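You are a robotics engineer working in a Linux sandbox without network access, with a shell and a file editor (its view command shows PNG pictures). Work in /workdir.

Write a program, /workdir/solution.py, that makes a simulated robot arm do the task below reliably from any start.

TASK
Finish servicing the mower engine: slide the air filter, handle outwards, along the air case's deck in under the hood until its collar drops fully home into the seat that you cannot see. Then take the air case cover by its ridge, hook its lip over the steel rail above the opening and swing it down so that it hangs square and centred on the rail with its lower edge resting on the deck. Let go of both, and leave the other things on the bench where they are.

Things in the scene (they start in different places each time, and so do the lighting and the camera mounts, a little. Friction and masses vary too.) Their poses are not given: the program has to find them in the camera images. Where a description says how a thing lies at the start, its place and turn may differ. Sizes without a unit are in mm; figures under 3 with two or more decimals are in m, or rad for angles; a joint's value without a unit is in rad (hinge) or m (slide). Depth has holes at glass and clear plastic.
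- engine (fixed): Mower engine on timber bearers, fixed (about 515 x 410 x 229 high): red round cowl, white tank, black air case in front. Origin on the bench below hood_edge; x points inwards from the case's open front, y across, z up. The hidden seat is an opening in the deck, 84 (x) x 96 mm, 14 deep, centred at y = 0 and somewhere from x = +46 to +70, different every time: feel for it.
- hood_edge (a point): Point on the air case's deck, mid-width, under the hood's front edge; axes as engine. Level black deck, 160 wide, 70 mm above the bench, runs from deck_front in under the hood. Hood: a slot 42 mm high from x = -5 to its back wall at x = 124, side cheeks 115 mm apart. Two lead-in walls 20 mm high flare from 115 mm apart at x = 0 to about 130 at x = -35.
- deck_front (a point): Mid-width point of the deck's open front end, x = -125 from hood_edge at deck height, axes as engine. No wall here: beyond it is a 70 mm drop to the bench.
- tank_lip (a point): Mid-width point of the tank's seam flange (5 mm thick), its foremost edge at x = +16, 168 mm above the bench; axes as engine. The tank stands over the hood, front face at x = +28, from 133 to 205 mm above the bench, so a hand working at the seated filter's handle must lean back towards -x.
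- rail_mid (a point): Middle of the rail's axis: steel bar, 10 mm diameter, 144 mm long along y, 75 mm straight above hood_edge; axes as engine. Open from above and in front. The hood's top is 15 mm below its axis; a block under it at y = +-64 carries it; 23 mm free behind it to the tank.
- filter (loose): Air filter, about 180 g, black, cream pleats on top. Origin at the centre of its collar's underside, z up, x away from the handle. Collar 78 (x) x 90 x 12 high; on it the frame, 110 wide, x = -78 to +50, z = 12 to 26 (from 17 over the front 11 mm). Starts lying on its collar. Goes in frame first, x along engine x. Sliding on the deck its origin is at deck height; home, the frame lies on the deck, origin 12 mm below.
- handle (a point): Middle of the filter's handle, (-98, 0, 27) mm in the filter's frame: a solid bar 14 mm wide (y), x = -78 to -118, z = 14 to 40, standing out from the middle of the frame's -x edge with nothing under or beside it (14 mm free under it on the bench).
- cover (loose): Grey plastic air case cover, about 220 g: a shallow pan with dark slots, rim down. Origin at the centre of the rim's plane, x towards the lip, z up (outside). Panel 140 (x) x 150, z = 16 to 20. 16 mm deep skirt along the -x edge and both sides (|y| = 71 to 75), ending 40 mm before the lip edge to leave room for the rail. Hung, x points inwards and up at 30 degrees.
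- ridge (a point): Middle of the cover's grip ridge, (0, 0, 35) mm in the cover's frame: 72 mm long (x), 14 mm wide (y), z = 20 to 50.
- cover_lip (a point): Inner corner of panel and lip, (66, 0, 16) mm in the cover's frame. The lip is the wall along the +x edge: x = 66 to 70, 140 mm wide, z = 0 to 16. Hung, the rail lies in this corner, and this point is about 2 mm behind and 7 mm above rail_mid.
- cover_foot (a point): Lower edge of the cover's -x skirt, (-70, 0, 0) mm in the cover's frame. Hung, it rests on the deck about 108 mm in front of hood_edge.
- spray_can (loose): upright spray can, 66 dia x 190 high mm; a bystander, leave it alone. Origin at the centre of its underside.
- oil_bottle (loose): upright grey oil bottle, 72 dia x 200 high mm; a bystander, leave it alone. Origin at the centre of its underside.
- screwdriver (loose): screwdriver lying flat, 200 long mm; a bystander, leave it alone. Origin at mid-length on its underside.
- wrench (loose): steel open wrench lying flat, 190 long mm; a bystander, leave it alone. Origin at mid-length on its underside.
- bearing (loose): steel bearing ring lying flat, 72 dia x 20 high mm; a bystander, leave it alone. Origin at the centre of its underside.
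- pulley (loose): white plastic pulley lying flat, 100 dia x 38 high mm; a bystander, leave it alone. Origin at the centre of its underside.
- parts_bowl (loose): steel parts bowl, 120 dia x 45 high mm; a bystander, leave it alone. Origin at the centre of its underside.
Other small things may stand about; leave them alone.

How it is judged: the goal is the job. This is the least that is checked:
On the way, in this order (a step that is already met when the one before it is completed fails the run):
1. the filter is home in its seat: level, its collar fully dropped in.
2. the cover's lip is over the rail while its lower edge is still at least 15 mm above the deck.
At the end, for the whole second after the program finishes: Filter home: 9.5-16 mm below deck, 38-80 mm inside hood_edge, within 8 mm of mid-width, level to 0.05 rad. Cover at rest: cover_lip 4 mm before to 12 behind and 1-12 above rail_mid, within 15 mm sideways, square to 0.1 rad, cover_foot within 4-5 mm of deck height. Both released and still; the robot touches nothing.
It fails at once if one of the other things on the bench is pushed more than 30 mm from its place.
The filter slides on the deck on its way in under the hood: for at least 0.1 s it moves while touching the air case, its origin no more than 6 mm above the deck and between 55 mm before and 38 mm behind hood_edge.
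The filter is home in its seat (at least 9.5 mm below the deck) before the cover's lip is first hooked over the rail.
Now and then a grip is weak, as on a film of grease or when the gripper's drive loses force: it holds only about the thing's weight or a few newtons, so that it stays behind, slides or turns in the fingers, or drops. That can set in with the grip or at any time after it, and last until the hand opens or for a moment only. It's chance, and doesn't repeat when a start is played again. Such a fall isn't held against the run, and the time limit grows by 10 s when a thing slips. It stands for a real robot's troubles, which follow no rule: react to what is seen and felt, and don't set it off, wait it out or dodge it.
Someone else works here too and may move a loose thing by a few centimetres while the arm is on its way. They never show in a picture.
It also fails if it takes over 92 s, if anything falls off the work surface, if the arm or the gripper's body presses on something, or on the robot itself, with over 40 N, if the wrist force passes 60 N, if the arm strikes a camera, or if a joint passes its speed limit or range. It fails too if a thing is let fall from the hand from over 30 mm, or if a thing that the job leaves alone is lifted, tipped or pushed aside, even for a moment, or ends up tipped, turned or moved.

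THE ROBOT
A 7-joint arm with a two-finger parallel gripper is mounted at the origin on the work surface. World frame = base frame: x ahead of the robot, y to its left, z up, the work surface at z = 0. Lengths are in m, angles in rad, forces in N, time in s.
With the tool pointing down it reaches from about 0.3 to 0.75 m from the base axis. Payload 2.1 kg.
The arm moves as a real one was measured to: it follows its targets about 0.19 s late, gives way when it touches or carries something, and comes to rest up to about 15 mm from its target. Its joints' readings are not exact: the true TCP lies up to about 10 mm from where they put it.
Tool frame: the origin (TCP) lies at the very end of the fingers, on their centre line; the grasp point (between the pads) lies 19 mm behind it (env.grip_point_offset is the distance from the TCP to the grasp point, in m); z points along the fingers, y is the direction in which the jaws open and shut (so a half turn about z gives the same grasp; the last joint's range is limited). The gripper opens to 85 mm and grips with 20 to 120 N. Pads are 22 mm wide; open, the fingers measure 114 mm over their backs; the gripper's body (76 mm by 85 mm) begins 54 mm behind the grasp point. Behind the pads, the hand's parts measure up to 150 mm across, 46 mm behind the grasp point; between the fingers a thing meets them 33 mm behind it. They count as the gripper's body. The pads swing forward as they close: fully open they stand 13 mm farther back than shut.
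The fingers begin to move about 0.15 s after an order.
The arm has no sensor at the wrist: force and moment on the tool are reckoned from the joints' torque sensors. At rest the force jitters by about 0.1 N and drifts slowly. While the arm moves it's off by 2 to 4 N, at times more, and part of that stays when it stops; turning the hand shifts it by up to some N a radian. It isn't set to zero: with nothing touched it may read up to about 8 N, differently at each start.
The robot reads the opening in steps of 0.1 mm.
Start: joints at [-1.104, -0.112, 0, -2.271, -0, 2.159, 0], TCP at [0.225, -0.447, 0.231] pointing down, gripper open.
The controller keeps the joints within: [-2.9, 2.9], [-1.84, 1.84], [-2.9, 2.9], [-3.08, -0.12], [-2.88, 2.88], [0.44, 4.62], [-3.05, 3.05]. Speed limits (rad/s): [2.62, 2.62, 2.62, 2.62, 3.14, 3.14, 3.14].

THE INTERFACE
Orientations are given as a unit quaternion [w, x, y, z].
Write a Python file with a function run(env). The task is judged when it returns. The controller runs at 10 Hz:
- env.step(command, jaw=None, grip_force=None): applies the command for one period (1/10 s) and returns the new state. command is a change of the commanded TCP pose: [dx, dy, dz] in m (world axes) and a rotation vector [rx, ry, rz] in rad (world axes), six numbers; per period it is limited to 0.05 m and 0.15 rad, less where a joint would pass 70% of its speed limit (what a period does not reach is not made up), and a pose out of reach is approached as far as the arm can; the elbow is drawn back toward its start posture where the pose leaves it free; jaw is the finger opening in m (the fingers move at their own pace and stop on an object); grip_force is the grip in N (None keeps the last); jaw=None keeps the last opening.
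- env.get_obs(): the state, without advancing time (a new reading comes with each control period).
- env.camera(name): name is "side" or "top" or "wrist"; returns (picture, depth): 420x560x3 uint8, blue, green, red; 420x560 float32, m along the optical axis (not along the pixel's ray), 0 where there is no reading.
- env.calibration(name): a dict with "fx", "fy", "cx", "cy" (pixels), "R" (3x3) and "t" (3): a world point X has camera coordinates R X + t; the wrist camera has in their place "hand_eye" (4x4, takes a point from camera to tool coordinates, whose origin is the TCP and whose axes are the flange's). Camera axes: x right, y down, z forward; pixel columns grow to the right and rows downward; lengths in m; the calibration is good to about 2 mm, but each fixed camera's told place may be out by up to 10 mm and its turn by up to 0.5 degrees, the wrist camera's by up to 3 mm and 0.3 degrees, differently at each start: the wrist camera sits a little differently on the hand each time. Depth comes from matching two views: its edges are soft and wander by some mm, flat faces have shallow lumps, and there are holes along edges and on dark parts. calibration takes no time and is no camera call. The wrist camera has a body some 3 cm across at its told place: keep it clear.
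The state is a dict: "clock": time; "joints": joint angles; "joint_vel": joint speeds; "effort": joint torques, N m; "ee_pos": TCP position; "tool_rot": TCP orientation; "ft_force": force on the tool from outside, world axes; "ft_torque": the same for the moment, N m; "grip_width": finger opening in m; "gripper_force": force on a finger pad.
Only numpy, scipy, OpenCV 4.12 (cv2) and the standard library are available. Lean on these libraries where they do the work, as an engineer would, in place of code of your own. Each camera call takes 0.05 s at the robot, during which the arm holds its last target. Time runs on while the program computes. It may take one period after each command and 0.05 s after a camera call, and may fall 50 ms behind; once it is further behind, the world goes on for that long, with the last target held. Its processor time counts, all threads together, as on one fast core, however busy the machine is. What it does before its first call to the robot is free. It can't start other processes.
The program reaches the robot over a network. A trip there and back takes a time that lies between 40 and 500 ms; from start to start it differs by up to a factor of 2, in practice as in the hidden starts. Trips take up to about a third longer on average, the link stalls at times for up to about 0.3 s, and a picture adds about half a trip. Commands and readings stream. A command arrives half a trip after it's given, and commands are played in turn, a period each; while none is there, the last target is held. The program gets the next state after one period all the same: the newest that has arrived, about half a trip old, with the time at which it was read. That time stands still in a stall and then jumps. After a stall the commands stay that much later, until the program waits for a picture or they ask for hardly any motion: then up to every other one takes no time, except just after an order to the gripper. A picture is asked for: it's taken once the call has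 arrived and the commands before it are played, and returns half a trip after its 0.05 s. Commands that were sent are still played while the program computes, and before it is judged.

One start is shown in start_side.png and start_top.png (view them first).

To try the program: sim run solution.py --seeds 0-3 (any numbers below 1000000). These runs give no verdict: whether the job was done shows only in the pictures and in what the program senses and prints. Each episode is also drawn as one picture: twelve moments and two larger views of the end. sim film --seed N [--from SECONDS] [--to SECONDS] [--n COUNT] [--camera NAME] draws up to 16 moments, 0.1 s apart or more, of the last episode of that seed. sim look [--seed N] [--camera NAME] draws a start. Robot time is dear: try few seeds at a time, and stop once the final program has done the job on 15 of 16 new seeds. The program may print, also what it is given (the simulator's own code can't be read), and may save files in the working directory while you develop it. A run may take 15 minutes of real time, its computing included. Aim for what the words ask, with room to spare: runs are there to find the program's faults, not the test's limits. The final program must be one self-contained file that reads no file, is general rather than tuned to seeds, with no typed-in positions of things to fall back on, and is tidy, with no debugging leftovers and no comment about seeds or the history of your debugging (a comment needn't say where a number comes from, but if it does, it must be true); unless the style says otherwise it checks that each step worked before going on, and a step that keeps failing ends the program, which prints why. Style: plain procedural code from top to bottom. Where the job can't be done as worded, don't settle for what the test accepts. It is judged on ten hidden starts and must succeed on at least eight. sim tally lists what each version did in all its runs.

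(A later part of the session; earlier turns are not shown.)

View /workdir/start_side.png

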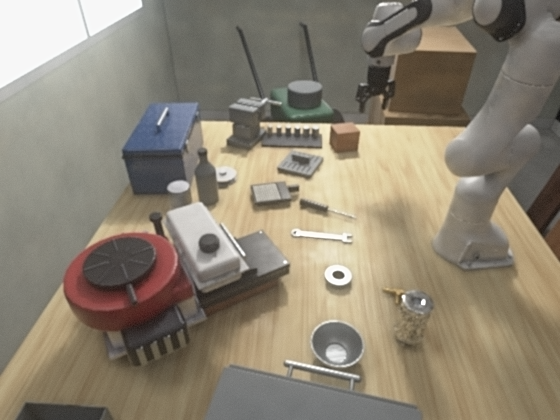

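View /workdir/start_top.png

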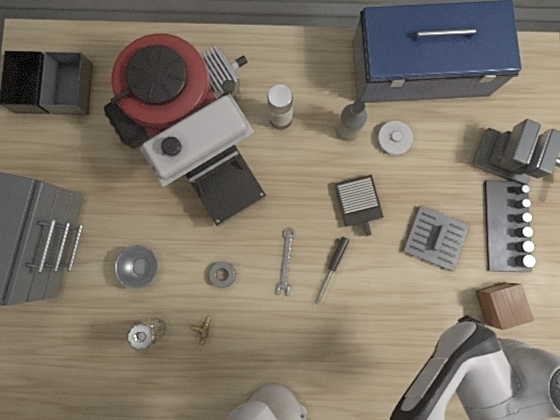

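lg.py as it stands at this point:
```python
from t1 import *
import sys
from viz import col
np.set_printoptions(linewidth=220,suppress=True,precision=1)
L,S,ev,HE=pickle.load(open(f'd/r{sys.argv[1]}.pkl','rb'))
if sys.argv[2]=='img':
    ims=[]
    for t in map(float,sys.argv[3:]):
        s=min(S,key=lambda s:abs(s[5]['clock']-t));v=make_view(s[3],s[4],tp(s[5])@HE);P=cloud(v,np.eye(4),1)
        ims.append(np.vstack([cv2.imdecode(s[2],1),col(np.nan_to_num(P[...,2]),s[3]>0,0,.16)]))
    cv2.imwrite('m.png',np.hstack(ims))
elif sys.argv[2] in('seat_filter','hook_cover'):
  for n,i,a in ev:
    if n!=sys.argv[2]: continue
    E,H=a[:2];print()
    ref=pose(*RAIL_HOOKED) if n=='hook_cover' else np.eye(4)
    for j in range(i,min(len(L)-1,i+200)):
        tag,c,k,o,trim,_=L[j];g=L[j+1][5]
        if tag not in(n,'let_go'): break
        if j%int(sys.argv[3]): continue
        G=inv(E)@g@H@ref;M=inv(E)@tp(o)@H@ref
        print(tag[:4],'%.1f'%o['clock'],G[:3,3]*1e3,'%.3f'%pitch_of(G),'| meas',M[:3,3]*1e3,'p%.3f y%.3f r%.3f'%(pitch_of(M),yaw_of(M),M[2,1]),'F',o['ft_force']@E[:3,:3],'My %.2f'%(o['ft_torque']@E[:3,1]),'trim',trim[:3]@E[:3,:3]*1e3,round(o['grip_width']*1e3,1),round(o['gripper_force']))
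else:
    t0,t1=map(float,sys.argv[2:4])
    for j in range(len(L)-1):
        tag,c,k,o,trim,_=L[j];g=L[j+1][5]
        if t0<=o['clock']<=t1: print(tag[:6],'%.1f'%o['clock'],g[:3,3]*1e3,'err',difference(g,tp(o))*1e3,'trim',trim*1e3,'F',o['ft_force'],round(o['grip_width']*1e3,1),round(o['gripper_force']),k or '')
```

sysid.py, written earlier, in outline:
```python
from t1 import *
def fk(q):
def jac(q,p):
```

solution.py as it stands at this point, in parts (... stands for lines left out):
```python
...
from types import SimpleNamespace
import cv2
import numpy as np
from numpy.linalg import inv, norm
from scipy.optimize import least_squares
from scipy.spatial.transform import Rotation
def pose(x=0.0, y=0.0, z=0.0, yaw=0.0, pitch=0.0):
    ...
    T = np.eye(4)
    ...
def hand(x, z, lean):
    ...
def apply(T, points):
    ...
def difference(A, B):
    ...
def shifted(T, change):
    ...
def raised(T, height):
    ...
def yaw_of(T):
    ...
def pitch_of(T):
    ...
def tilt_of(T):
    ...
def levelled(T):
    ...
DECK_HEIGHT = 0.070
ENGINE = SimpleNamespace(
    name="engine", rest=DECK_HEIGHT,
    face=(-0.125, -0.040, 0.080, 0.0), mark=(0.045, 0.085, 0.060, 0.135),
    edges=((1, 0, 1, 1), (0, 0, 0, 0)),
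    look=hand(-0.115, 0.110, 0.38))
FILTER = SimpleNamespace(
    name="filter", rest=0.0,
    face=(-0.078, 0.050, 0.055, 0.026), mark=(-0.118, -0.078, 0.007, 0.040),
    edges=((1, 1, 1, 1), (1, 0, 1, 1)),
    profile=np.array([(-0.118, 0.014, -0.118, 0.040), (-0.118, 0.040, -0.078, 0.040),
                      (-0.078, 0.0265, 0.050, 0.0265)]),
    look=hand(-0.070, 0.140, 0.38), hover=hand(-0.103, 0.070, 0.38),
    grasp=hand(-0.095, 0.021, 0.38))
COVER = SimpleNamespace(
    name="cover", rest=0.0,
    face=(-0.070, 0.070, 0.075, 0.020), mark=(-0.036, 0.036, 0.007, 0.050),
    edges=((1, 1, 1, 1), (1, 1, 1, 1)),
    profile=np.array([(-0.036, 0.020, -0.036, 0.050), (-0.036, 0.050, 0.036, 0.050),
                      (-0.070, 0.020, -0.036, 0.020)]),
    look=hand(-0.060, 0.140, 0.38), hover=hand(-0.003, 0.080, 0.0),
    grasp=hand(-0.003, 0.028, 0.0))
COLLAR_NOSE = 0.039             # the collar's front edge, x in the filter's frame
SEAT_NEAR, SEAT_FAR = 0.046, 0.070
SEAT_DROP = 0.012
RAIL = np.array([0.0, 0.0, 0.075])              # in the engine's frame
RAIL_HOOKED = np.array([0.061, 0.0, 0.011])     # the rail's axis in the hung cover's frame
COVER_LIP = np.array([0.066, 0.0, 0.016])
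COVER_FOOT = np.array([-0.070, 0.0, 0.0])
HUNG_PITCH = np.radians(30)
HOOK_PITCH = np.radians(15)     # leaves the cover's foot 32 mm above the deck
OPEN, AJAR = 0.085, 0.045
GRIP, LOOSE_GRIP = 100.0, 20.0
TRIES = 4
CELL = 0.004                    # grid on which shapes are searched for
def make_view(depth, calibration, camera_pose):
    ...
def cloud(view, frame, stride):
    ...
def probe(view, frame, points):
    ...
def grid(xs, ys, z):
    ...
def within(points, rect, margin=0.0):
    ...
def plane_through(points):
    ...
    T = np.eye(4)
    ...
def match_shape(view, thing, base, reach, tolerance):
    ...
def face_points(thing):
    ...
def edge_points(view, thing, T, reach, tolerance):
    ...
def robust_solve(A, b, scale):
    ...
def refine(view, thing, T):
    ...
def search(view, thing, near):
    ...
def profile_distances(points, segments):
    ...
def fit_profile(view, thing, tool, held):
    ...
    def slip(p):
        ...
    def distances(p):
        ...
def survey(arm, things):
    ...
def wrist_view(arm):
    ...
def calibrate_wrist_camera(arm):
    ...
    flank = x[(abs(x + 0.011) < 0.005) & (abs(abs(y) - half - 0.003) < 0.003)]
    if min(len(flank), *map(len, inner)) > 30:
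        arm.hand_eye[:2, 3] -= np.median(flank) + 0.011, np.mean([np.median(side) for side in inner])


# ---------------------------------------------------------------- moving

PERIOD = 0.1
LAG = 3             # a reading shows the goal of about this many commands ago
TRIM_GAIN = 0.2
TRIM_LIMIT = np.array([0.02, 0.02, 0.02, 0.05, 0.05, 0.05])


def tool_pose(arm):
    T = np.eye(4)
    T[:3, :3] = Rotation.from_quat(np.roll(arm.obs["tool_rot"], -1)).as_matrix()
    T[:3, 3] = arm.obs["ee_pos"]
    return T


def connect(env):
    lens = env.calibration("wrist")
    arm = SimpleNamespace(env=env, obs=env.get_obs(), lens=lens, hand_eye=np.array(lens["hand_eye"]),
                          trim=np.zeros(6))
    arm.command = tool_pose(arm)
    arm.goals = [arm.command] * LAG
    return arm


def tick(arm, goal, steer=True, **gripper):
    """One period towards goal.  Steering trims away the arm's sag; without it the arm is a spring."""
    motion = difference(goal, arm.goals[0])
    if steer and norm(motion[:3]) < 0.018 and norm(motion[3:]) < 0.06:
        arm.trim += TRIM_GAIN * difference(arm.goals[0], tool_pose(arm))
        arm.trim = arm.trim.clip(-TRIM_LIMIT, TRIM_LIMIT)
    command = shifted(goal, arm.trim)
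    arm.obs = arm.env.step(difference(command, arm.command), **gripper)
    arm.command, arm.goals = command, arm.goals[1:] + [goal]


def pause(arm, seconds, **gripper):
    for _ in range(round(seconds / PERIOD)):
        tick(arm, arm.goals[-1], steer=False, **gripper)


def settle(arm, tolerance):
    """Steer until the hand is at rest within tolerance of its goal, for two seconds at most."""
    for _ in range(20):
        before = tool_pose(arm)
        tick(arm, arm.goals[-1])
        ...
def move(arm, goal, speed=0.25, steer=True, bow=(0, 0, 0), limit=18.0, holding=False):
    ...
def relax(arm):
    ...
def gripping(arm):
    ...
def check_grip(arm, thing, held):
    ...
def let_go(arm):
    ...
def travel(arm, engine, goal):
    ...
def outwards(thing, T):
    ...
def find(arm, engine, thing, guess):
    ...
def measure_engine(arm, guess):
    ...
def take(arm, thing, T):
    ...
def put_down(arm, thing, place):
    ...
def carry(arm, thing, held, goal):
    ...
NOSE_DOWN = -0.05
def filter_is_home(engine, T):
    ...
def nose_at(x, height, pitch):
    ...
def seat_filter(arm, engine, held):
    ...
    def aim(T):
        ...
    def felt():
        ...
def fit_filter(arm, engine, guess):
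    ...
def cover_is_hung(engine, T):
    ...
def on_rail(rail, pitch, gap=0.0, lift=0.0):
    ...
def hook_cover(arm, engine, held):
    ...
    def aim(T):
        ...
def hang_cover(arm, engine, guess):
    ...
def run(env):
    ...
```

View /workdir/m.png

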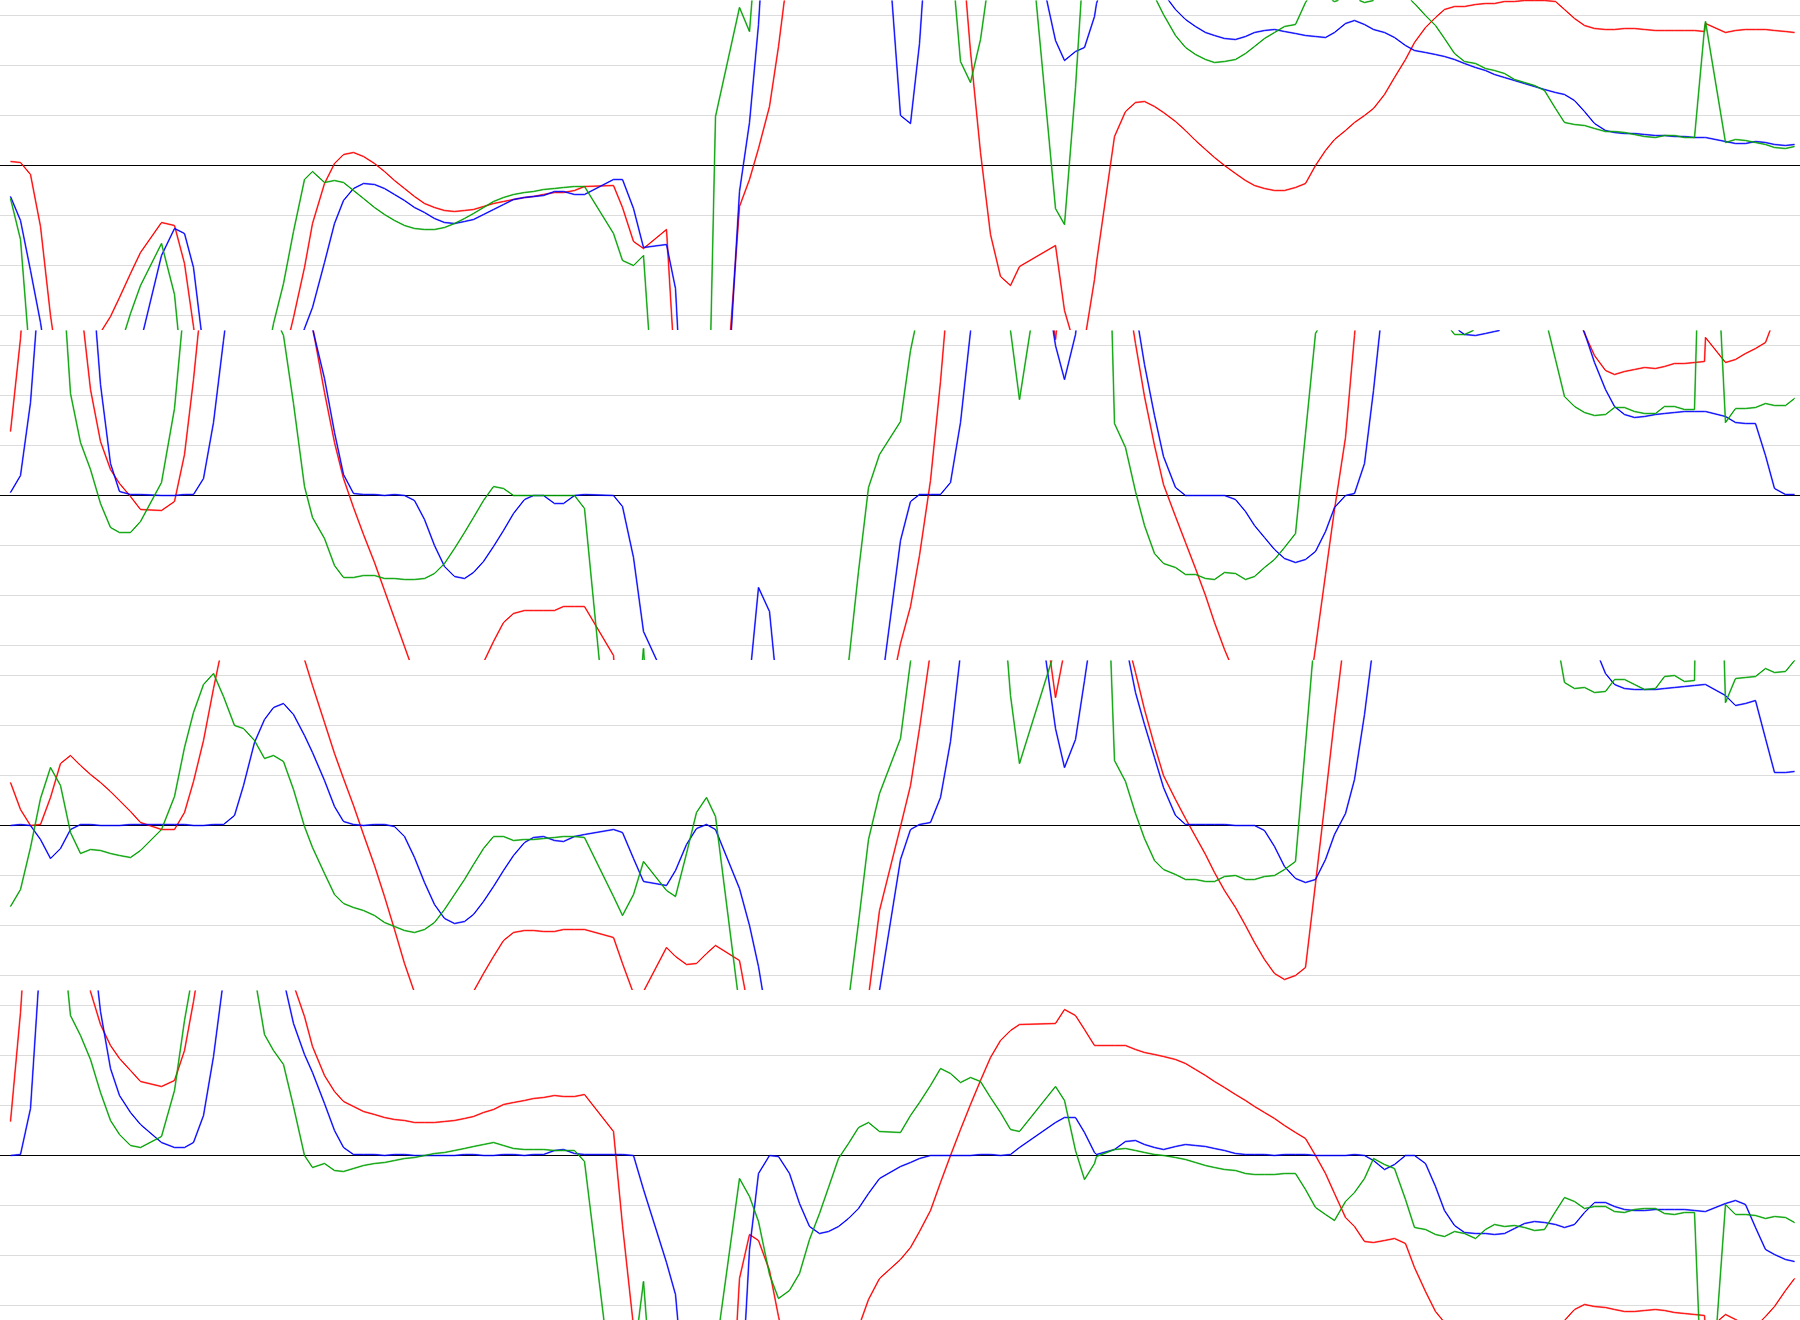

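```bash
cd /workdir; python3 - <<'E'
s=open('part2.py').read()
a=s.index("PERIOD = 0.1"); b=s.index("def tool_pose")
s=s[:a]+'''PERIOD = 0.1
LAG = 3             # a reading shows the goal of about this many commands ago
TRIM_GAIN = 0.15
TRIM_LIMIT = np.array([0.012, 0.012, 0.012, 0.03, 0.03, 0.03])
# A joint sticks until it is some way from its target; this is about two thirds of that way.
STICTION = np.array([0.008, 0.011, 0.008, 0.012, 0.007, 0.008, 0.011])
# The arm's links as modified Denavit-Hartenberg rows (a, d, alpha in quarter turns).
LINKS = ((0, 0.333, 0), (0, 0, -1), (0, 0.316, 1), (0.0825, 0, 1), (-0.0825, 0.384, -1), (0, 0, 1), (0.088, 0, 1))


def jacobian(arm):
    R, origin, columns = np.eye(3), np.zeros(3), []
    for (a, d, alpha), angle in zip(LINKS, arm.obs["joints"]):
        origin = origin + a * R[:, 0]
        R = R @ Rotation.from_euler("XZ", [alpha * np.pi / 2, angle]).as_matrix()
        origin = origin + d * R[:, 2]
        columns.append(np.r_[np.cross(R[:, 2], arm.obs["ee_pos"] - origin), R[:, 2]])
    return np.array(columns).T


'''+s[b:]
a=s.index("def tick"); b=s.index("def pause")
s=s[:a]+'''def tick(arm, goal, steer=True, **gripper):
    """One period towards goal.  Steering trims away the arm's sag; without it the arm is a spring."""
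    tool, J = tool_pose(arm), jacobian(arm)
    motion = difference(goal, arm.goals[0])
    if steer and norm(motion[:3]) < 0.004 and norm(motion[3:]) < 0.015:
        arm.trim += TRIM_GAIN * difference(arm.goals[0], tool).clip(-TRIM_LIMIT / 3, TRIM_LIMIT / 3)
        arm.trim = arm.trim.clip(-TRIM_LIMIT, TRIM_LIMIT)
    elif steer:
        arm.trim *= 0.85
    direction = (np.linalg.pinv(J) @ difference(goal, tool) / 0.004).clip(-1, 1)
    command = shifted(goal, arm.trim + J @ (STICTION * direction))
    arm.obs = arm.env.step(difference(command, arm.command), **gripper)
    arm.command, arm.goals = command, arm.goals[1:] + [goal]


'''+s[b:]
open('part2.py','w').write(s)
E
cat part1.py part2.py > solution.py
cat > idr.py <<'E'
def run(env):
    arm=connect(env); arm.start=tool_pose(arm); calibrate_wrist_camera(arm)
    B=pose(.52,.08,.22,yaw=.5)@hand(0,0,.35)
    move(arm,B,.3); settle(arm,.002)
    for d,v in (((0,0,-.05),.06),((.02,0,-.05),.03),((.02,0,0),.1),((0,.03,-.02),.06),((0,0,-.02),.06)):
        move(arm,pose(*d)@B,v)
        for i in range(14): tick(arm,arm.goals[-1])
    keep=STICTION.copy();STICTION[:]=0;arm.trim[:]=0
    B=arm.goals[-1]
    for i in range(140):
        t=i*.1;tick(arm,shifted(B,np.array([.025*np.sin(t*1.1),.03*np.sin(t*.8),.025*np.sin(t*1.4),.05*np.sin(t*1.25),.05*np.sin(t*.95),.08*np.sin(t*1.5)])),steer=False)
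E
cat solution.py idr.py harness.py > dev.py; sim run dev.py --seeds 3; python3 lg.py 7 2.5 16 | cut -c1-130
```

```text
seed 3: ran (32.08 s)
  peaks (forces smoothed over 0.04 s; joint_speed as a share of its limit): {'wrist_N': 0.96, 'joint_speed': 0.22}; upsets: ['filter was moved 25 mm at 2.1 s']
  printed:
    log 7
      0.1 calibrate_wrist_camera [0.8 1.  0. ]
seed 3 drawn, picture: /workdir/pics/film_8_3.png
1 run
 2.6 [498.1  41.  220.8] err [ 29.4  40.5  -2.3   6.3 -32.6 129.2] trim [ 0.  0. -0.  0. -0.  0.] F [0.4 0.6 0.2] 85.4 0 
 2.7 [505.7  54.4 220.5] err [ 25.6  35.5  -3.4   6.9 -27.  112.8] trim [ 0.  0. -0.  0. -0.  0.] F [-0.8 -1.  -1.6] 85.4 0 
 2.8 [511.7  65.3 220.3] err [ 22.9  30.8  -3.5   7.2 -23.8  98.5] trim [ 0.  0. -0.  0. -0.  0.] F [ 0.4 -2.1  0.7] 85.4 0 
 2.9 [516.2  73.3 220.1] err [ 19.2  23.7  -2.8   7.3 -19.9  78. ] trim [ 0.  0. -0.  0. -0.  0.] F [-0.2 -1.3  0. ] 85.4 0 
 3.0 [519.   78.3 220. ] err [ 14.6  14.8  -1.9   7.4 -15.3  52.7] trim [ 0.  0. -0.  0. -0.  0.] F [-0.9 -1.3 -0.8] 85.4 0 
 3.1 [520.  80. 220.] err [ 10.1   6.2  -1.    7.4 -10.9  29. ] trim [ 0.  0. -0.  0. -0.  0.] F [-0.6 -1.7  0.3] 85.4 0 
 3.2 [520.  80. 220.] err [ 6.1 -1.4 -0.2  7.1 -7.2  9.2] trim [ 0.  0. -0.  0. -0.  0.] F [ 0.3 -0.3  0.4] 85.4 0 
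 3.3 [520.  80. 220.] err [ 3.6 -4.8  0.4  5.4 -5.5  0.8] trim [ 0.6 -0.5 -0.   1.1 -0.9  0.6] F [-1.1 -0.7 -0.3] 85.4 0 
 3.4 [520.  80. 220.] err [ 1.9 -3.   0.6  3.  -4.8  2.8] trim [ 1.1 -1.1  0.   1.9 -1.7  0.7] F [-2.  -0.7 -0.4] 85.4 0 
 3.5 [520.  80. 220.] err [ 0.7  1.   0.5  1.2 -4.1  7. ] trim [ 1.4 -1.5  0.1  2.4 -2.5  1.2] F [ 0.  -0.3 -0.1] 85.4 0 
 3.6 [520.  80. 220.] err [-0.2  5.1  0.3 -0.6 -3.4 12.4] trim [ 1.5 -1.4  0.2  2.6 -3.1  2.2] F [-0.9  1.2 -0.3] 85.4 0 
 3.7 [520.  80. 220.] err [-0.5  7.1  0.3 -1.9 -3.1 13.5] trim [ 1.5 -0.8  0.3  2.5 -3.6  3.7] F [-2.3 -0.3 -1.4] 85.4 0 
 3.8 [520.  80. 220.] err [-0.2  4.8  0.2 -2.6 -2.8  7.7] trim [ 1.4 -0.2  0.3  2.2 -4.   5.2] F [-0.9 -0.3 -0.7] 85.4 0 
 3.9 [520.  80. 220.] err [ 0.7 -1.2  0.1 -2.9 -2.8 -3.9] trim [ 1.4  0.4  0.3  1.8 -4.5  6.4] F [-0.4 -0.7 -0.3] 85.4 0 
 4.0 [520.  80. 220.] err [  1.6  -6.4   0.1  -3.1  -2.8 -13.9] trim [ 1.5  0.3  0.3  1.4 -4.9  5.8] F [ 0.9  0.3 -0.1] 85.4 0 
 4.1 [520.  80. 220.] err [  1.8  -8.    0.   -4.   -2.6 -16.8] trim [ 1.7 -0.3  0.4  0.9 -5.3  4.3] F [-1.1  0.4  0.8] 85.4 0 
 4.2 [520.  80. 220.] err [ 1.  -4.1 -0.2 -5.9 -2.2 -8.8] trim [ 2.  -0.9  0.4  0.3 -5.7  2.8] F [-0.4  1.8  0.5] 85.4 0 
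 4.3 [520.  80. 220.] err [-0.1  3.2 -0.3 -7.6 -2.3  4.4] trim [ 2.2 -1.5  0.3 -0.6 -6.   1.4] F [-0.8  0.8  0.4] 85.4 0 
 4.4 [520.  80. 220.] err [-0.8  9.   0.  -7.4 -2.9 13.1] trim [ 2.1 -1.1  0.3 -1.7 -6.4  2.1] F [-2.1 -0.8  0.9] 85.4 0 
 4.5 [520.  80. 220.] err [-0.7  9.4  0.6 -5.4 -3.8 11. ] trim [ 2.  -0.5  0.3 -2.8 -6.8  3.6] F [-1.9 -1.   1.5] 85.4 0 
 4.6 [520.  80. 220.] err [ 0.1  4.   1.  -3.1 -3.9 -1.8] trim [ 1.9  0.1  0.4 -3.6 -7.4  5.1] F [ 0.2 -1.2  1.2] 85.4 0 
 4.7 [520.  80. 220.] err [  0.8  -3.    0.8  -1.8  -2.5 -14.8] trim [ 1.9  0.7  0.5 -4.1 -8.   4.8] F [-1.2 -0.4  0.2] 85.4 0 
 4.8 [520.  80. 220.] err [  0.8  -7.4   0.4  -0.7  -0.2 -21.5] trim [ 2.   0.3  0.6 -4.4 -8.4  3.3] F [-1.   0.7  0.1] 85.4 0 
 4.9 [520.  80. 220.] err [  0.3  -7.4  -0.1   0.2   2.  -20.1] trim [ 2.2 -0.3  0.7 -4.5 -8.4  1.8] F [-1.8  1.4  0.2] 85.4 0 
 5.0 [520.  80. 220.] err [ -0.8  -2.4  -0.3   0.1   2.8 -10.4] trim [ 2.2 -0.9  0.7 -4.5 -8.1  0.3] F [-1.5  1.1 -1.5] 85.4 0 
 5.1 [520.  80. 220.] err [-1.8  4.4 -0.5 -1.   2.9  1.7] trim [ 2.1 -1.3  0.6 -4.5 -7.7 -1.2] F [0.8 0.1 0.2] 85.4 0 
 5.2 [520.   80.  218.8] err [-2.3  9.2 -1.5 -1.3  2.6  9.4] trim [ 1.8 -0.7  0.6 -4.6 -7.2 -0.9] F [-0.3  1.2 -1.1] 85.4 0 
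 5.3 [520.   80.  215.6] err [-1.7  9.1 -4.  -0.3  1.3  7.8] trim [ 1.5 -0.6  0.5 -3.9 -6.2 -0.8] F [ 0.3  0.6 -0.4] 85.4 0 
 5.4 [520.   80.  210.9] err [ 0.9  2.9 -6.3 -0.2 -3.7 -3.2] trim [ 1.3 -0.5  0.4 -3.3 -5.2 -0.7] F [ 0.2 -1.2  0.9] 85.4 0 
 5.5 [520.  80. 205.] err [  4.1  -3.3  -7.5  -0.7 -12.3 -10.8] trim [ 1.1 -0.4  0.3 -2.8 -4.4 -0.6] F [ 0.5 -0.9  0.4] 85.4 0 
 5.6 [520.   80.  198.4] err [  6.1  -6.7  -7.8   0.4 -18.1 -14.5] trim [ 0.9 -0.4  0.3 -2.4 -3.8 -0.5] F [1.  0.6 0.5] 85.4 0 
 5.7 [520.   80.  191.6] err [  6.7  -6.6  -7.7   2.1 -21.2 -13.6] trim [ 0.8 -0.3  0.3 -2.  -3.2 -0.4] F [0.6 1.2 1.6] 85.4 0 
 5.8 [520.  80. 185.] err [  6.4  -2.5  -7.9   3.3 -22.9  -4.4] trim [ 0.7 -0.3  0.2 -1.7 -2.7 -0.3] F [0.7 0.1 0.9] 85.4 0 
 5.9 [520.   80.  179.1] err [  5.9   2.7  -7.7   5.2 -24.4   4.5] trim [ 0.6 -0.2  0.2 -1.5 -2.3 -0.3] F [-0.7  1.3 -0. ] 85.4 0 
 6.0 [520.   80.  174.4] err [  5.9   6.   -5.2   7.5 -25.9   7.7] trim [ 0.5 -0.2  0.2 -1.3 -2.  -0.2] F [-0.4  0.8  0.6] 85.4 0 
 6.1 [520.   80.  171.2] err [  6.3   5.2  -2.    7.7 -27.    6. ] trim [ 0.4 -0.2  0.1 -1.1 -1.7 -0.2] F [0.4 0.6 0.8] 85.4 0 
 6.2 [520.  80. 170.] err [  6.8   2.5   2.5   7.5 -27.9   2.3] trim [ 0.4 -0.1  0.1 -0.9 -1.4 -0.2] F [ 0.2 -0.8  1.4] 85.4 0 
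 6.3 [520.  80. 170.] err [  7.2  -0.4   6.7   7.7 -28.4  -2.3] trim [ 0.3 -0.1  0.1 -0.8 -1.2 -0.2] F [ 1.  -1.3  1.8] 85.4 0 
 6.4 [520.  80. 170.] err [  6.6  -2.1   8.6   7.9 -26.3  -4.3] trim [ 0.9 -0.2  0.7  0.4 -2.7 -0.5] F [-0.3  0.3  0.4] 85.4 0 
 6.5 [520.  80. 170.] err [  4.2  -1.5   7.2   8.4 -17.6  -2.3] trim [ 1.5 -0.5  1.3  1.6 -4.2 -1.1] F [-1.1  1.   0. ] 85.4 0 
 6.6 [520.  80. 170.] err [-0.9  0.4  2.7  7.9 -2.9  2. ] trim [ 2.1 -0.7  1.9  2.8 -5.7 -1.5] F [-0.2  1.3  0.5] 85.4 0 
 6.7 [520.  80. 170.] err [-5.5  3.1 -2.7  6.   8.5  7.3] trim [ 2.  -0.7  2.3  4.  -6.1 -1.2] F [-1.6  0.7  0.6] 85.4 0 
 6.8 [520.  80. 170.] err [-7.3  5.2 -5.3  4.8 13.9 10.3] trim [ 1.4 -0.2  1.9  4.9 -4.9 -0.1] F [-1.4  0.4 -0.2] 85.4 0 
 6.9 [520.  80. 170.] err [-5.7  4.9 -3.7  4.6 10.5  8.7] trim [ 0.8  0.4  1.3  5.6 -3.4  1.4] F [-0.6  0.2  0.2] 85.4 0 
 7.0 [520.  80. 170.] err [-2.   1.8 -0.5  4.8  4.   2.5] trim [ 0.2  1.   0.7  6.3 -1.9  2.7] F [-0.5 -1.3  1.9] 85.4 0 
 7.1 [520.  80. 170.] err [ 1.1 -2.   1.9  4.7 -1.2 -4.3] trim [-0.1  1.3  0.7  7.  -1.3  3.1] F [ 0.2 -1.8  0.7] 85.4 0 
 7.2 [520.  80. 170.] err [ 3.1 -4.9  3.3  4.  -4.4 -9. ] trim [ 0.   1.   0.9  7.7 -1.4  2.4] F [ 0.4 -0.5 -0.1] 85.4 0 
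 7.3 [520.  80. 170.] err [ 3.1 -4.4  3.4  2.8 -4.8 -6.6] trim [ 0.5  0.4  1.4  8.3 -2.1  1.1] F [-0.3  0.3 -0.6] 85.4 0 
 7.3 [520.  80. 170.] err [ 3.  -3.8  3.4  2.5 -4.7 -5.3] trim [ 1.  -0.2  2.   8.7 -2.8  0.1] F [-0.8  0.6 -0.9] 85.4 0 
 7.5 [520.  80. 170.] err [-2.6  5.  -0.7 -0.1  3.8 11.5] trim [ 1.4 -0.8  2.5  9.1 -3.5 -0.7] F [-0.9 -1.  -1.3] 85.4 0 
 7.6 [520.  80. 170.] err [-5.3  8.1 -2.9 -1.   8.6 16.8] trim [ 1.  -0.2  2.4  9.1 -2.9  0.8] F [ 0.1 -0.6  0.1] 85.4 0 
 7.7 [520.7  80.  170. ] err [-5.6  8.9 -3.8 -1.3 10.4 18.3] trim [ 0.4  0.4  1.9  9.  -1.6  2.3] F [0.  0.5 0.2] 85.4 0 
 7.8 [522.5  80.  170. ] err [-3.3  7.8 -3.6 -0.9  9.5 14.3] trim [-0.2  1.   1.3  8.8 -0.1  3.8] F [ 0.5 -1.2  0.2] 85.4 0 
 7.9 [525.2  80.  170. ] err [ 2.9  1.9 -1.1 -0.5  1.9  1.3] trim [-0.2  0.9  1.1  7.4 -0.1  3.2] F [ 0.2 -1.6  0.4] 85.4 0 
 8.0 [528.3  80.  170. ] err [ 10.1  -3.5   2.3   0.6  -5.6 -10.1] trim [-0.1  0.7  1.   6.3 -0.1  2.7] F [-1.2  0.2 -0.2] 85.4 0 
 8.1 [531.7  80.  170. ] err [ 14.7  -5.8   4.7   1.4 -10.2 -14.8] trim [-0.1  0.6  0.8  5.4 -0.1  2.3] F [-0.8 -0.8  0.2] 85.4 0 
 8.2 [534.8  80.  170. ] err [ 15.7  -6.    4.    1.1  -8.4 -14.7] trim [-0.1  0.5  0.7  4.6 -0.1  2. ] F [-1.2 -1.2 -1.1] 85.4 0 
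 8.3 [537.5  80.  170. ] err [14.1 -4.   1.8  0.  -3.4 -9.5] trim [-0.1  0.4  0.6  3.9 -0.1  1.7] F [-1.2  0.6  0.1] 85.4 0 
 8.4 [539.3  80.  170. ] err [11.4  1.6  0.4 -1.   0.1  2.3] trim [-0.1  0.4  0.5  3.3 -0.1  1.4] F [-0.6 -1.3 -0.2] 85.4 0 
 8.5 [540.  80. 170.] err [ 8.2  5.9  0.3 -1.3  1.5 11.2] trim [-0.1  0.3  0.4  2.8 -0.   1.2] F [-2.   0.6 -1.3] 85.4 0 
 8.6 [540.  80. 170.] err [ 5.1  7.2  0.7 -1.2  1.6 14.2] trim [0.5 0.9 0.5 2.6 0.2 2.7] F [-0.6  1.3 -1.4] 85.4 0 
 8.7 [540.  80. 170.] err [ 2.9  6.9  1.4 -0.9  1.3 14.1] trim [1.1 1.5 0.6 2.4 0.4 4.2] F [-1.1  0.8 -0.3] 85.4 0 
 8.8 [540.  80. 170.] err [ 1.7  4.5  1.9 -0.5  0.9  9.9] trim [1.6 2.1 0.8 2.3 0.6 5.7] F [-1.3 -0.2  0. ] 85.4 0 
 8.9 [540.  80. 170.] err [ 1.4 -1.5  2.2 -0.2  1.  -1. ] trim [1.8 2.7 1.1 2.2 0.7 7.2] F [-1.1 -0.1 -0.3] 85.4 0 
 9.0 [540.  80. 170.] err [ 1.2 -6.2  2.2  0.   1.3 -9.6] trim [2.  2.5 1.4 2.2 0.9 7.1] F [ 0.5 -0.4 -0.3] 85.4 0 
 9.1 [540.  80. 170.] err [  0.6  -8.4   1.7  -0.1   2.4 -13.5] trim [2.2 1.9 1.7 2.2 1.1 5.6] F [-0.4  0.1 -0.6] 85.4 0 
 9.2 [540.  80. 170.] err [ -0.9  -8.    0.3  -0.5   5.4 -12.4] trim [2.3 1.3 2.  2.2 1.4 4.1] F [-2.   0.4 -0.8] 85.4 0 
 9.3 [540.  80. 170.] err [-3.9 -4.1 -2.  -1.4 10.2 -4.4] trim [2.2 0.7 2.  2.1 2.3 2.6] F [-1.8  2.  -0.1] 85.4 0 
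 9.4 [540.  80. 170.] err [-6.3  1.6 -3.6 -2.  13.4  6.5] trim [1.6 0.1 1.7 1.9 3.8 1.9] F [-0.6  0.1 -0.8] 85.4 0 
 9.5 [540.  80. 170.] err [-6.2  5.3 -3.2 -2.5 10.6 13. ] trim [1.  0.3 1.2 1.6 5.3 2.9] F [-0.   0.1  1. ] 85.4 0 
 9.6 [540.  80. 170.] err [-4.8  6.4 -2.  -3.2  4.6 14.5] trim [0.4 0.9 0.7 1.2 6.8 4.4] F [-0.1  0.7  0.9] 85.4 0 
 9.7 [540.  80. 170.] err [-2.8  6.  -0.3 -3.4 -1.2 13.2] trim [-0.2  1.5  0.4  0.7  7.5  5.9] F [ 0.  -0.1  1. ] 85.4 0 
 9.8 [540.  80. 170.] err [-0.5  1.9  1.2 -3.3 -6.3  5.2] trim [-0.6  2.1  0.4  0.2  7.3  7.4] F [ 0.3 -1.   0.5] 85.4 0 
 9.9 [540.  80. 170.] err [ 0.9 -4.1  1.7 -2.9 -7.6 -6.2] trim [-0.7  2.4  0.5 -0.3  6.3  8.2] F [-0.4 -1.1  0.4] 85.4 0 
 10.0 [540.   80.  172.1] err [  1.6  -8.    3.8  -2.8  -7.6 -13.5] trim [-0.6  1.8  0.8 -0.7  5.2  7.3] F [ 0.1 -0.2  1. ] 85.4 0
 10.1 [540.   80.  177.8] err [  1.7  -8.8   9.5  -2.7  -7.5 -15.1] trim [-0.5  1.6  0.7 -0.6  4.4  6.2] F [ 0.3 -0.1  0.4] 85.4 0
 10.2 [540.   80.  185.8] err [  1.5  -7.6  17.5  -2.8  -7.6 -12.8] trim [-0.4  1.3  0.6 -0.5  3.8  5.3] F [-0.5  0.7  0.1] 85.4 0
 10.3 [540.  80. 195.] err [ 0.4 -2.  26.  -3.1 -6.3 -2.5] trim [-0.3  1.1  0.5 -0.4  3.2  4.5] F [-1.1  0.3 -0.5] 85.4 0 
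 10.4 [540.   80.  204.2] err [-2.2  3.6 31.1 -1.7  0.9  4.5] trim [-0.3  1.   0.4 -0.4  2.7  3.8] F [-1.5  1.4 -2.8] 85.4 0 
 10.5 [540.   80.  212.2] err [-6.1  5.5 30.1 -2.  10.1  6.6] trim [-0.3  0.8  0.3 -0.3  2.3  3.2] F [-1.3 -0.3  0.1] 85.4 0 
 10.6 [540.   80.  217.9] err [-8.9  4.7 24.5 -3.8 16.2  6.1] trim [-0.2  0.7  0.3 -0.3  2.   2.7] F [-0.6  0.2 -1.7] 85.4 0 
 10.7 [540.  80. 220.] err [-9.8  3.  16.5 -5.1 19.2  3.1] trim [-0.2  0.6  0.2 -0.2  1.7  2.3] F [ 0.1 -1.1 -1.8] 85.4 0 
 10.8 [540.  80. 220.] err [-9.6  1.1  6.1 -5.7 21.  -1.9] trim [-0.2  0.5  0.2 -0.2  1.4  2. ] F [-0.3 -0.3 -0.1] 85.4 0 
 10.9 [540.  80. 220.] err [-8.9 -0.1 -1.1 -6.3 22.5 -4.2] trim [-0.8  0.7  0.8 -1.   2.9  1.7] F [-0.4  0.1  0. ] 85.4 0 
 11.0 [540.  80. 220.] err [-7.4 -0.6 -4.5 -6.9 20.5 -5.1] trim [-1.4  0.7  0.6 -2.   4.4  1.1] F [ 0.2 -0.1 -0.3] 85.4 0 
 11.1 [540.  80. 220.] err [-5.3 -0.9 -3.6 -6.9 13.  -5.7] trim [-2.   0.6  0.  -3.   5.9  0.3] F [ 1.6  0.3 -0.4] 85.4 0 
 11.2 [540.  80. 220.] err [-1.5 -0.7  0.4 -5.1  1.7 -5.7] trim [-2.6  0.4 -0.5 -4.1  7.4 -0.6] F [0.7 0.3 0.4] 85.4 0 
 11.3 [540.  80. 220.] err [ 0.7 -0.3  2.9 -3.3 -3.6 -5. ] trim [-2.8  0.3 -0.4 -4.8  7.7 -1.4] F [-0.2 -0.7 -1.1] 85.4 0 
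 11.4 [540.  80. 220.] err [ 1.7  0.   4.1 -1.8 -6.3 -4.2] trim [-2.7  0.3 -0.  -5.3  7.1 -2.2] F [-0.2  0.1 -0.4] 85.4 0 
 11.5 [540.  80. 220.] err [ 2.1  0.2  4.6 -0.7 -7.3 -3.4] trim [-2.4  0.3  0.6 -5.6  6.2 -2.8] F [-0.7  0.4 -1. ] 85.4 0 
 11.6 [540.  80. 220.] err [ 2.   0.3  4.3  0.4 -7.1 -2.8] trim [-2.1  0.3  1.2 -5.7  5.1 -3.3] F [-0.8  0.4 -1.1] 85.4 0 
 11.7 [540.  80. 220.] err [ 1.   0.3  2.2  0.7 -3.  -2.4] trim [-1.8  0.4  1.8 -5.6  4.  -3.7] F [-1.7 -0.3 -2. ] 85.4 0 
 11.8 [540.  80. 220.] err [-1.3  0.1 -1.8  0.3  4.4 -1.7] trim [-1.7  0.4  2.1 -5.5  3.6 -4.1] F [-1.1 -0.3 -1.5] 85.4 0 
 11.9 [540.  80. 220.] err [-3.3 -0.1 -5.2 -0.6 10.6 -0.7] trim [-1.9  0.4  1.8 -5.5  4.2 -4.3] F [-0.4  0.4 -2. ] 85.4 0 
 12.0 [540.  80. 220.] err [-3.8 -0.1 -6.4 -1.4 12.6  0.8] trim [-2.3  0.4  1.2 -5.6  5.7 -4.5] F [ 0.1  0.7 -1.3] 85.4 0 
 12.1 [540.  80. 220.] err [-3.1 -0.1 -5.6 -1.6 10.3  1.9] trim [-2.9  0.4  0.6 -5.8  7.2 -4.3] F [ 0.4  0.4 -0.4] 85.4 0 
 12.2 [539.3  81.  219.3] err [-0.1  1.2 -1.4 -0.6 -0.2  1.6] trim [-3.4  0.4  0.  -6.   8.7 -4. ] F [-0.1  0.7  0.6] 85.4 0 
 12.3 [537.5  83.8 217.5] err [  1.9   4.4   3.    0.9 -12.1   1.6] trim [-2.9  0.3  0.  -5.1  7.4 -3.4] F [0.8 0.  0.7] 85.4 0 
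 12.4 [534.8  87.8 214.8] err [  2.    8.6   5.6   2.2 -22.    1.2] trim [-2.4  0.3  0.  -4.3  6.3 -2.9] F [-0.3 -1.   1.8] 85.4 0
 12.5 [531.7  92.5 211.7] err [ -0.2  11.5   4.    2.7 -25.   -2.2] trim [-2.1  0.2  0.  -3.7  5.4 -2.5] F [-0.6 -0.7 -0.3] 85.4 0
 12.6 [528.3  97.5 208.3] err [ -2.9  11.7   0.5   2.  -25.   -7. ] trim [-1.8  0.2  0.  -3.1  4.6 -2.1] F [ 0.4 -0.4 -0.5] 85.4 0
 12.7 [525.2 102.2 205.2] err [ -6.2  10.4  -3.8   0.7 -20.8 -10.4] trim [-1.5  0.2  0.  -2.7  3.9 -1.8] F [-1.6 -1.8 -0.3] 85.4 0
 12.8 [522.5 106.2 202.5] err [ -8.    8.6  -6.4  -0.6 -17.4 -12.3] trim [-1.3  0.1  0.  -2.3  3.3 -1.5] F [-1.4 -0.7  1.4] 85.4 0
 12.9 [520.7 109.  200.7] err [ -7.5   6.2  -6.   -0.9 -16.1 -13.5] trim [-1.1  0.1  0.  -1.9  2.8 -1.3] F [-0.4  0.2 -0.6] 85.4 0
 13.0 [520. 110. 200.] err [ -5.4   2.9  -3.5  -0.7 -16.  -14.3] trim [-0.9  0.1  0.  -1.6  2.4 -1.1] F [-0.2 -0.1 -0.8] 85.4 0 
 13.1 [520. 110. 200.] err [ -2.2  -1.5   0.1  -0.3 -15.9 -15.4] trim [-0.8  0.1  0.  -1.4  2.  -0.9] F [-0.1  0.1  0.1] 85.4 0 
 13.2 [520. 110. 200.] err [ -0.   -4.5   2.5  -0.  -15.7 -16.5] trim [-1.  -0.3  0.1 -1.4  0.5 -2.4] F [ 0.2 -0.4  0.4] 85.4 0 
 13.3 [520. 110. 200.] err [  1.1  -5.8   3.8   0.2 -15.2 -16.9] trim [-1.  -0.9  0.5 -1.4 -1.  -3.9] F [-0.4 -0.3 -0.2] 85.4 0 
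 13.4 [520. 110. 200.] err [  1.2  -5.6   4.   -0.  -13.8 -15. ] trim [-0.9 -1.5  1.1 -1.4 -2.5 -5.4] F [ 0.1 -0.2 -0.5] 85.4 0 
 13.5 [520. 110. 200.] err [  0.7  -3.9   3.7  -1.2 -11.7  -8.7] trim [-0.7 -2.1  1.7 -1.4 -4.  -6.9] F [0.1 1.2 0. ] 85.4 0 
 13.6 [520. 110. 200.] err [-0.3  0.2  3.2 -2.6 -9.8  0.5] trim [-0.6 -2.7  2.2 -1.6 -5.5 -8.2] F [ 0.3  0.7 -2. ] 85.4 0 
 13.7 [520. 110. 200.] err [-1.1  4.4  2.6 -3.8 -8.5  8.9] trim [-0.6 -2.6  2.7 -2.  -7.  -8.2] F [0.4 1.  0.4] 85.4 0 
 13.8 [520. 110. 200.] err [-1.6  6.5  2.  -4.2 -7.2 12.8] trim [-0.8 -2.   3.1 -2.6 -8.2 -6.8] F [-1.6  0.5  1. ] 85.4 0 
 13.9 [520. 110. 200.] err [-1.5  6.7  1.4 -3.2 -5.6 11.6] trim [-1.  -1.4  3.4 -3.2 -9.3 -5.3] F [-1.4  0.9 -0. ] 85.4 0 
 14.0 [520. 110. 200.] err [-1.1  5.1  0.9 -1.4 -4.4  6.3] trim [ -1.3  -0.8   3.6  -3.7 -10.1  -3.8] F [-0.3  0.1  0.2] 85.4 0 
 14.1 [520. 110. 200.] err [ 0.1  0.4  0.4 -0.2 -3.3 -3.6] trim [ -1.4  -0.2   3.8  -3.9 -10.8  -2.9] F [-0.5  0.3 -0.4] 85.4 0 
 14.2 [520. 110. 200.] err [  1.   -3.5   0.1   0.2  -2.5 -10.3] trim [ -1.4  -0.2   3.8  -3.9 -11.3  -3.4] F [ 0.3  0.3 -0. ] 85.
 14.3 [520. 110. 200.] err [  1.5  -5.3  -0.2   0.6  -1.5 -13.6] trim [ -1.3  -0.7   3.8  -3.9 -11.7  -4.9] F [-0.1 -0.6 -0.9] 85.
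 14.4 [520. 110. 200.] err [  1.4  -5.5  -0.4   0.3  -0.7 -12.4] trim [ -1.   -1.3   3.8  -3.8 -11.9  -6.4] F [ 0.2 -1.2 -1. ] 85.
 14.5 [520.  108.7 200. ] err [ 0.9 -5.  -0.4 -1.4 -0.4 -4.9] trim [ -0.8  -1.9   3.7  -3.7 -12.   -7.9] F [-1.2  1.4 -0.8] 85.4 0
 14.6 [520.  105.3 200. ] err [-0.1 -3.7 -0.3 -3.  -0.6  6. ] trim [ -0.7  -1.6   3.2  -3.2 -10.2  -6.7] F [-2.1  1.3 -0.5] 85.4 0
 14.7 [520.  100.5 200. ] err [-1.  -4.1 -0.3 -4.  -0.8 14.8] trim [-0.6 -1.4  2.7 -2.7 -8.7 -5.7] F [-1.5  2.3 -1.2] 85.4 0 
 14.8 [520.  95. 200.] err [-1.4 -6.5 -0.1 -4.8 -1.4 20.9] trim [-0.5 -1.2  2.3 -2.3 -7.4 -4.9] F [-1.5  0.5 -0.8] 85.4 0 
 14.9 [520.   89.5 200. ] err [-1.3 -9.7  0.5 -5.1 -2.6 25. ] trim [-0.4 -1.   2.  -2.  -6.3 -4.1] F [-1.1  1.5  0.3] 85.4 0 
 14.9 [520.   84.7 200. ] err [ -1.1 -12.9   1.   -4.9  -3.4  26.3] trim [-0.4 -0.8  1.7 -1.7 -5.3 -3.5] F [-0.9  1.2 -0.1] 85.4 0
 14.9 [520.   81.3 200. ] err [ -1.1 -16.3   1.   -4.9  -3.4  26.3] trim [-0.3 -0.7  1.4 -1.4 -4.5 -3. ] F [-0.9  1.2 -0.1] 85.4 0
 15.2 [520.  80. 200.] err [-0.8 -4.2  3.9  0.6 -5.2 26.1] trim [-0.3 -0.6  1.2 -1.2 -3.9 -2.5] F [-0.3  0.6  1.5] 85.4 0 
 15.3 [520.  80. 200.] err [-1.3  1.2  4.3  2.7 -4.6 26.3] trim [-0.2 -0.5  1.  -1.  -3.3 -2.2] F [-0.5  1.1  0. ] 85.4 0 
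 15.4 [520.  80. 200.] err [-1.6  4.9  4.5  4.4 -3.8 25.8] trim [-0.4 -0.2  1.6 -0.6 -4.  -0.7] F [ 0.   0.2 -0.2] 85.4 0 
 15.5 [520.  80. 200.] err [-1.8  7.   4.6  5.7 -3.1 24.3] trim [-0.7  0.4  2.2  0.1 -4.5  0.8] F [ 0.7  0.1 -1.2] 85.4 0 
 15.6 [520.  80. 200.] err [-1.9  6.7  4.   7.2 -1.2 18.7] trim [-0.9  1.   2.8  0.9 -5.   2.3] F [-0.3  0.7 -0.8] 85.4 0 
 15.7 [520.  80. 200.] err [-2.1  5.4  2.6  7.8  1.9 13.4] trim [-1.2  1.6  3.4  2.  -5.2  3.8] F [ 2.  -0.2 -0.7] 85.4 0 
 15.8 [520.  80. 200.] err [-2.3  3.8  1.2  7.8  4.8  9.4] trim [-1.5  2.2  3.8  3.2 -4.9  5.3] F [ 2.1 -0.9 -0.1] 85.4 0 
 15.9 [520.  80. 200.] err [-2.3  1.  -0.6  7.9  8.4  3. ] trim [-1.9  2.8  4.   4.3 -4.2  6.8] F [-0.7 -1.4  0.2] 85.4 0 
 16.0 [520.  80. 200.] err [-2.2 -1.3 -1.7  7.7 10.4 -1.3] trim [-2.2  3.   3.9  5.5 -2.9  7.2] F [ 0.5 -1.4  0.2] 85.4 0
```

```bash
cd /workdir; cat > s3.py <<'E'
from sysid import *
r=load('d/r7.pkl')[-135:]
t=np.array([o['clock'] for T,o,_ in r]);q=np.array([o['joints'] for T,o,_ in r])
v=np.array([o['joint_vel'] for T,o,_ in r])
for w in (.0005,.002):
  X=[];Y=[];z=np.zeros(7)
  for i in range(3,len(r)-1):
    T,o,tag=r[i];dq=q[i]-q[i-1];z=np.sign(dq)+(z-np.sign(dq))*np.exp(-abs(dq)/w)
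    if abs(t[i+1]-t[i-3]-.4)>.03: continue
    J=jac(o['joints'],o['ee_pos']);W=np.array([1,1,1,.3,.3,.3])
    X.append(W[:,None]*np.c_[J*z,J*v[i],np.eye(6),difference(T,r[i-1][0])]);Y.append(W*difference(T,tp(o)))
  X=np.vstack(X);Y=np.concatenate(Y);b=np.linalg.lstsq(X,Y,rcond=None)[0]
  print(b[:7],b[7:14],b[14:],(Y-X@b).reshape(-1,6).std(0)*1e3,sep='\n')
# hysteresis loops
ims=[]
for j in range(7):
    im=np.full((400,400,3),255,np.uint8);pts=[]
    for i in range(3,len(r)):
        T,o,_=r[i];Tm=shifted(T,difference(r[i-1][0],T)*.8);e=np.linalg.pinv(jac(o['joints'],o['ee_pos']))@difference(Tm,tp(o))
        pts.append((200+v[i,j]*1000,200-e[j]*4000))
    for k in range(0,400,40): cv2.line(im,(0,k),(400,k),(220,)*3 if k!=200 else (0,0,0))
    cv2.line(im,(200,0),(200,400),(0,0,0));cv2.polylines(im,[np.array(pts).astype(np.int32)],False,(0,0,255),1,cv2.LINE_AA);ims.append(im)
ims.append(im*0);cv2.imwrite('m.png',np.vstack([np.hstack(ims[:4]),np.hstack(ims[4:])]))
E
python3 s3.py
```

View /workdir/m.png

```text
[0.0037 0.0023 0.0012 0.005  0.008  0.0024 0.0073]
[0.1999 0.22   0.1119 0.2253 0.1952 0.3141 0.1817]
[ 0.0003  0.0011  0.003   0.0038 -0.0032  0.      2.7587]
[3.2774 1.3485 2.3745 2.0012 2.0572 2.2426]
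[0.0036 0.0019 0.0012 0.0043 0.007  0.002  0.0067]
[0.2081 0.2215 0.1098 0.2318 0.2056 0.3176 0.1864]
[ 0.0003  0.0011  0.003   0.0038 -0.0032  0.0001  2.7735]
[3.3757 1.3667 2.4444 2.0857 2.1213 2.3724]
```

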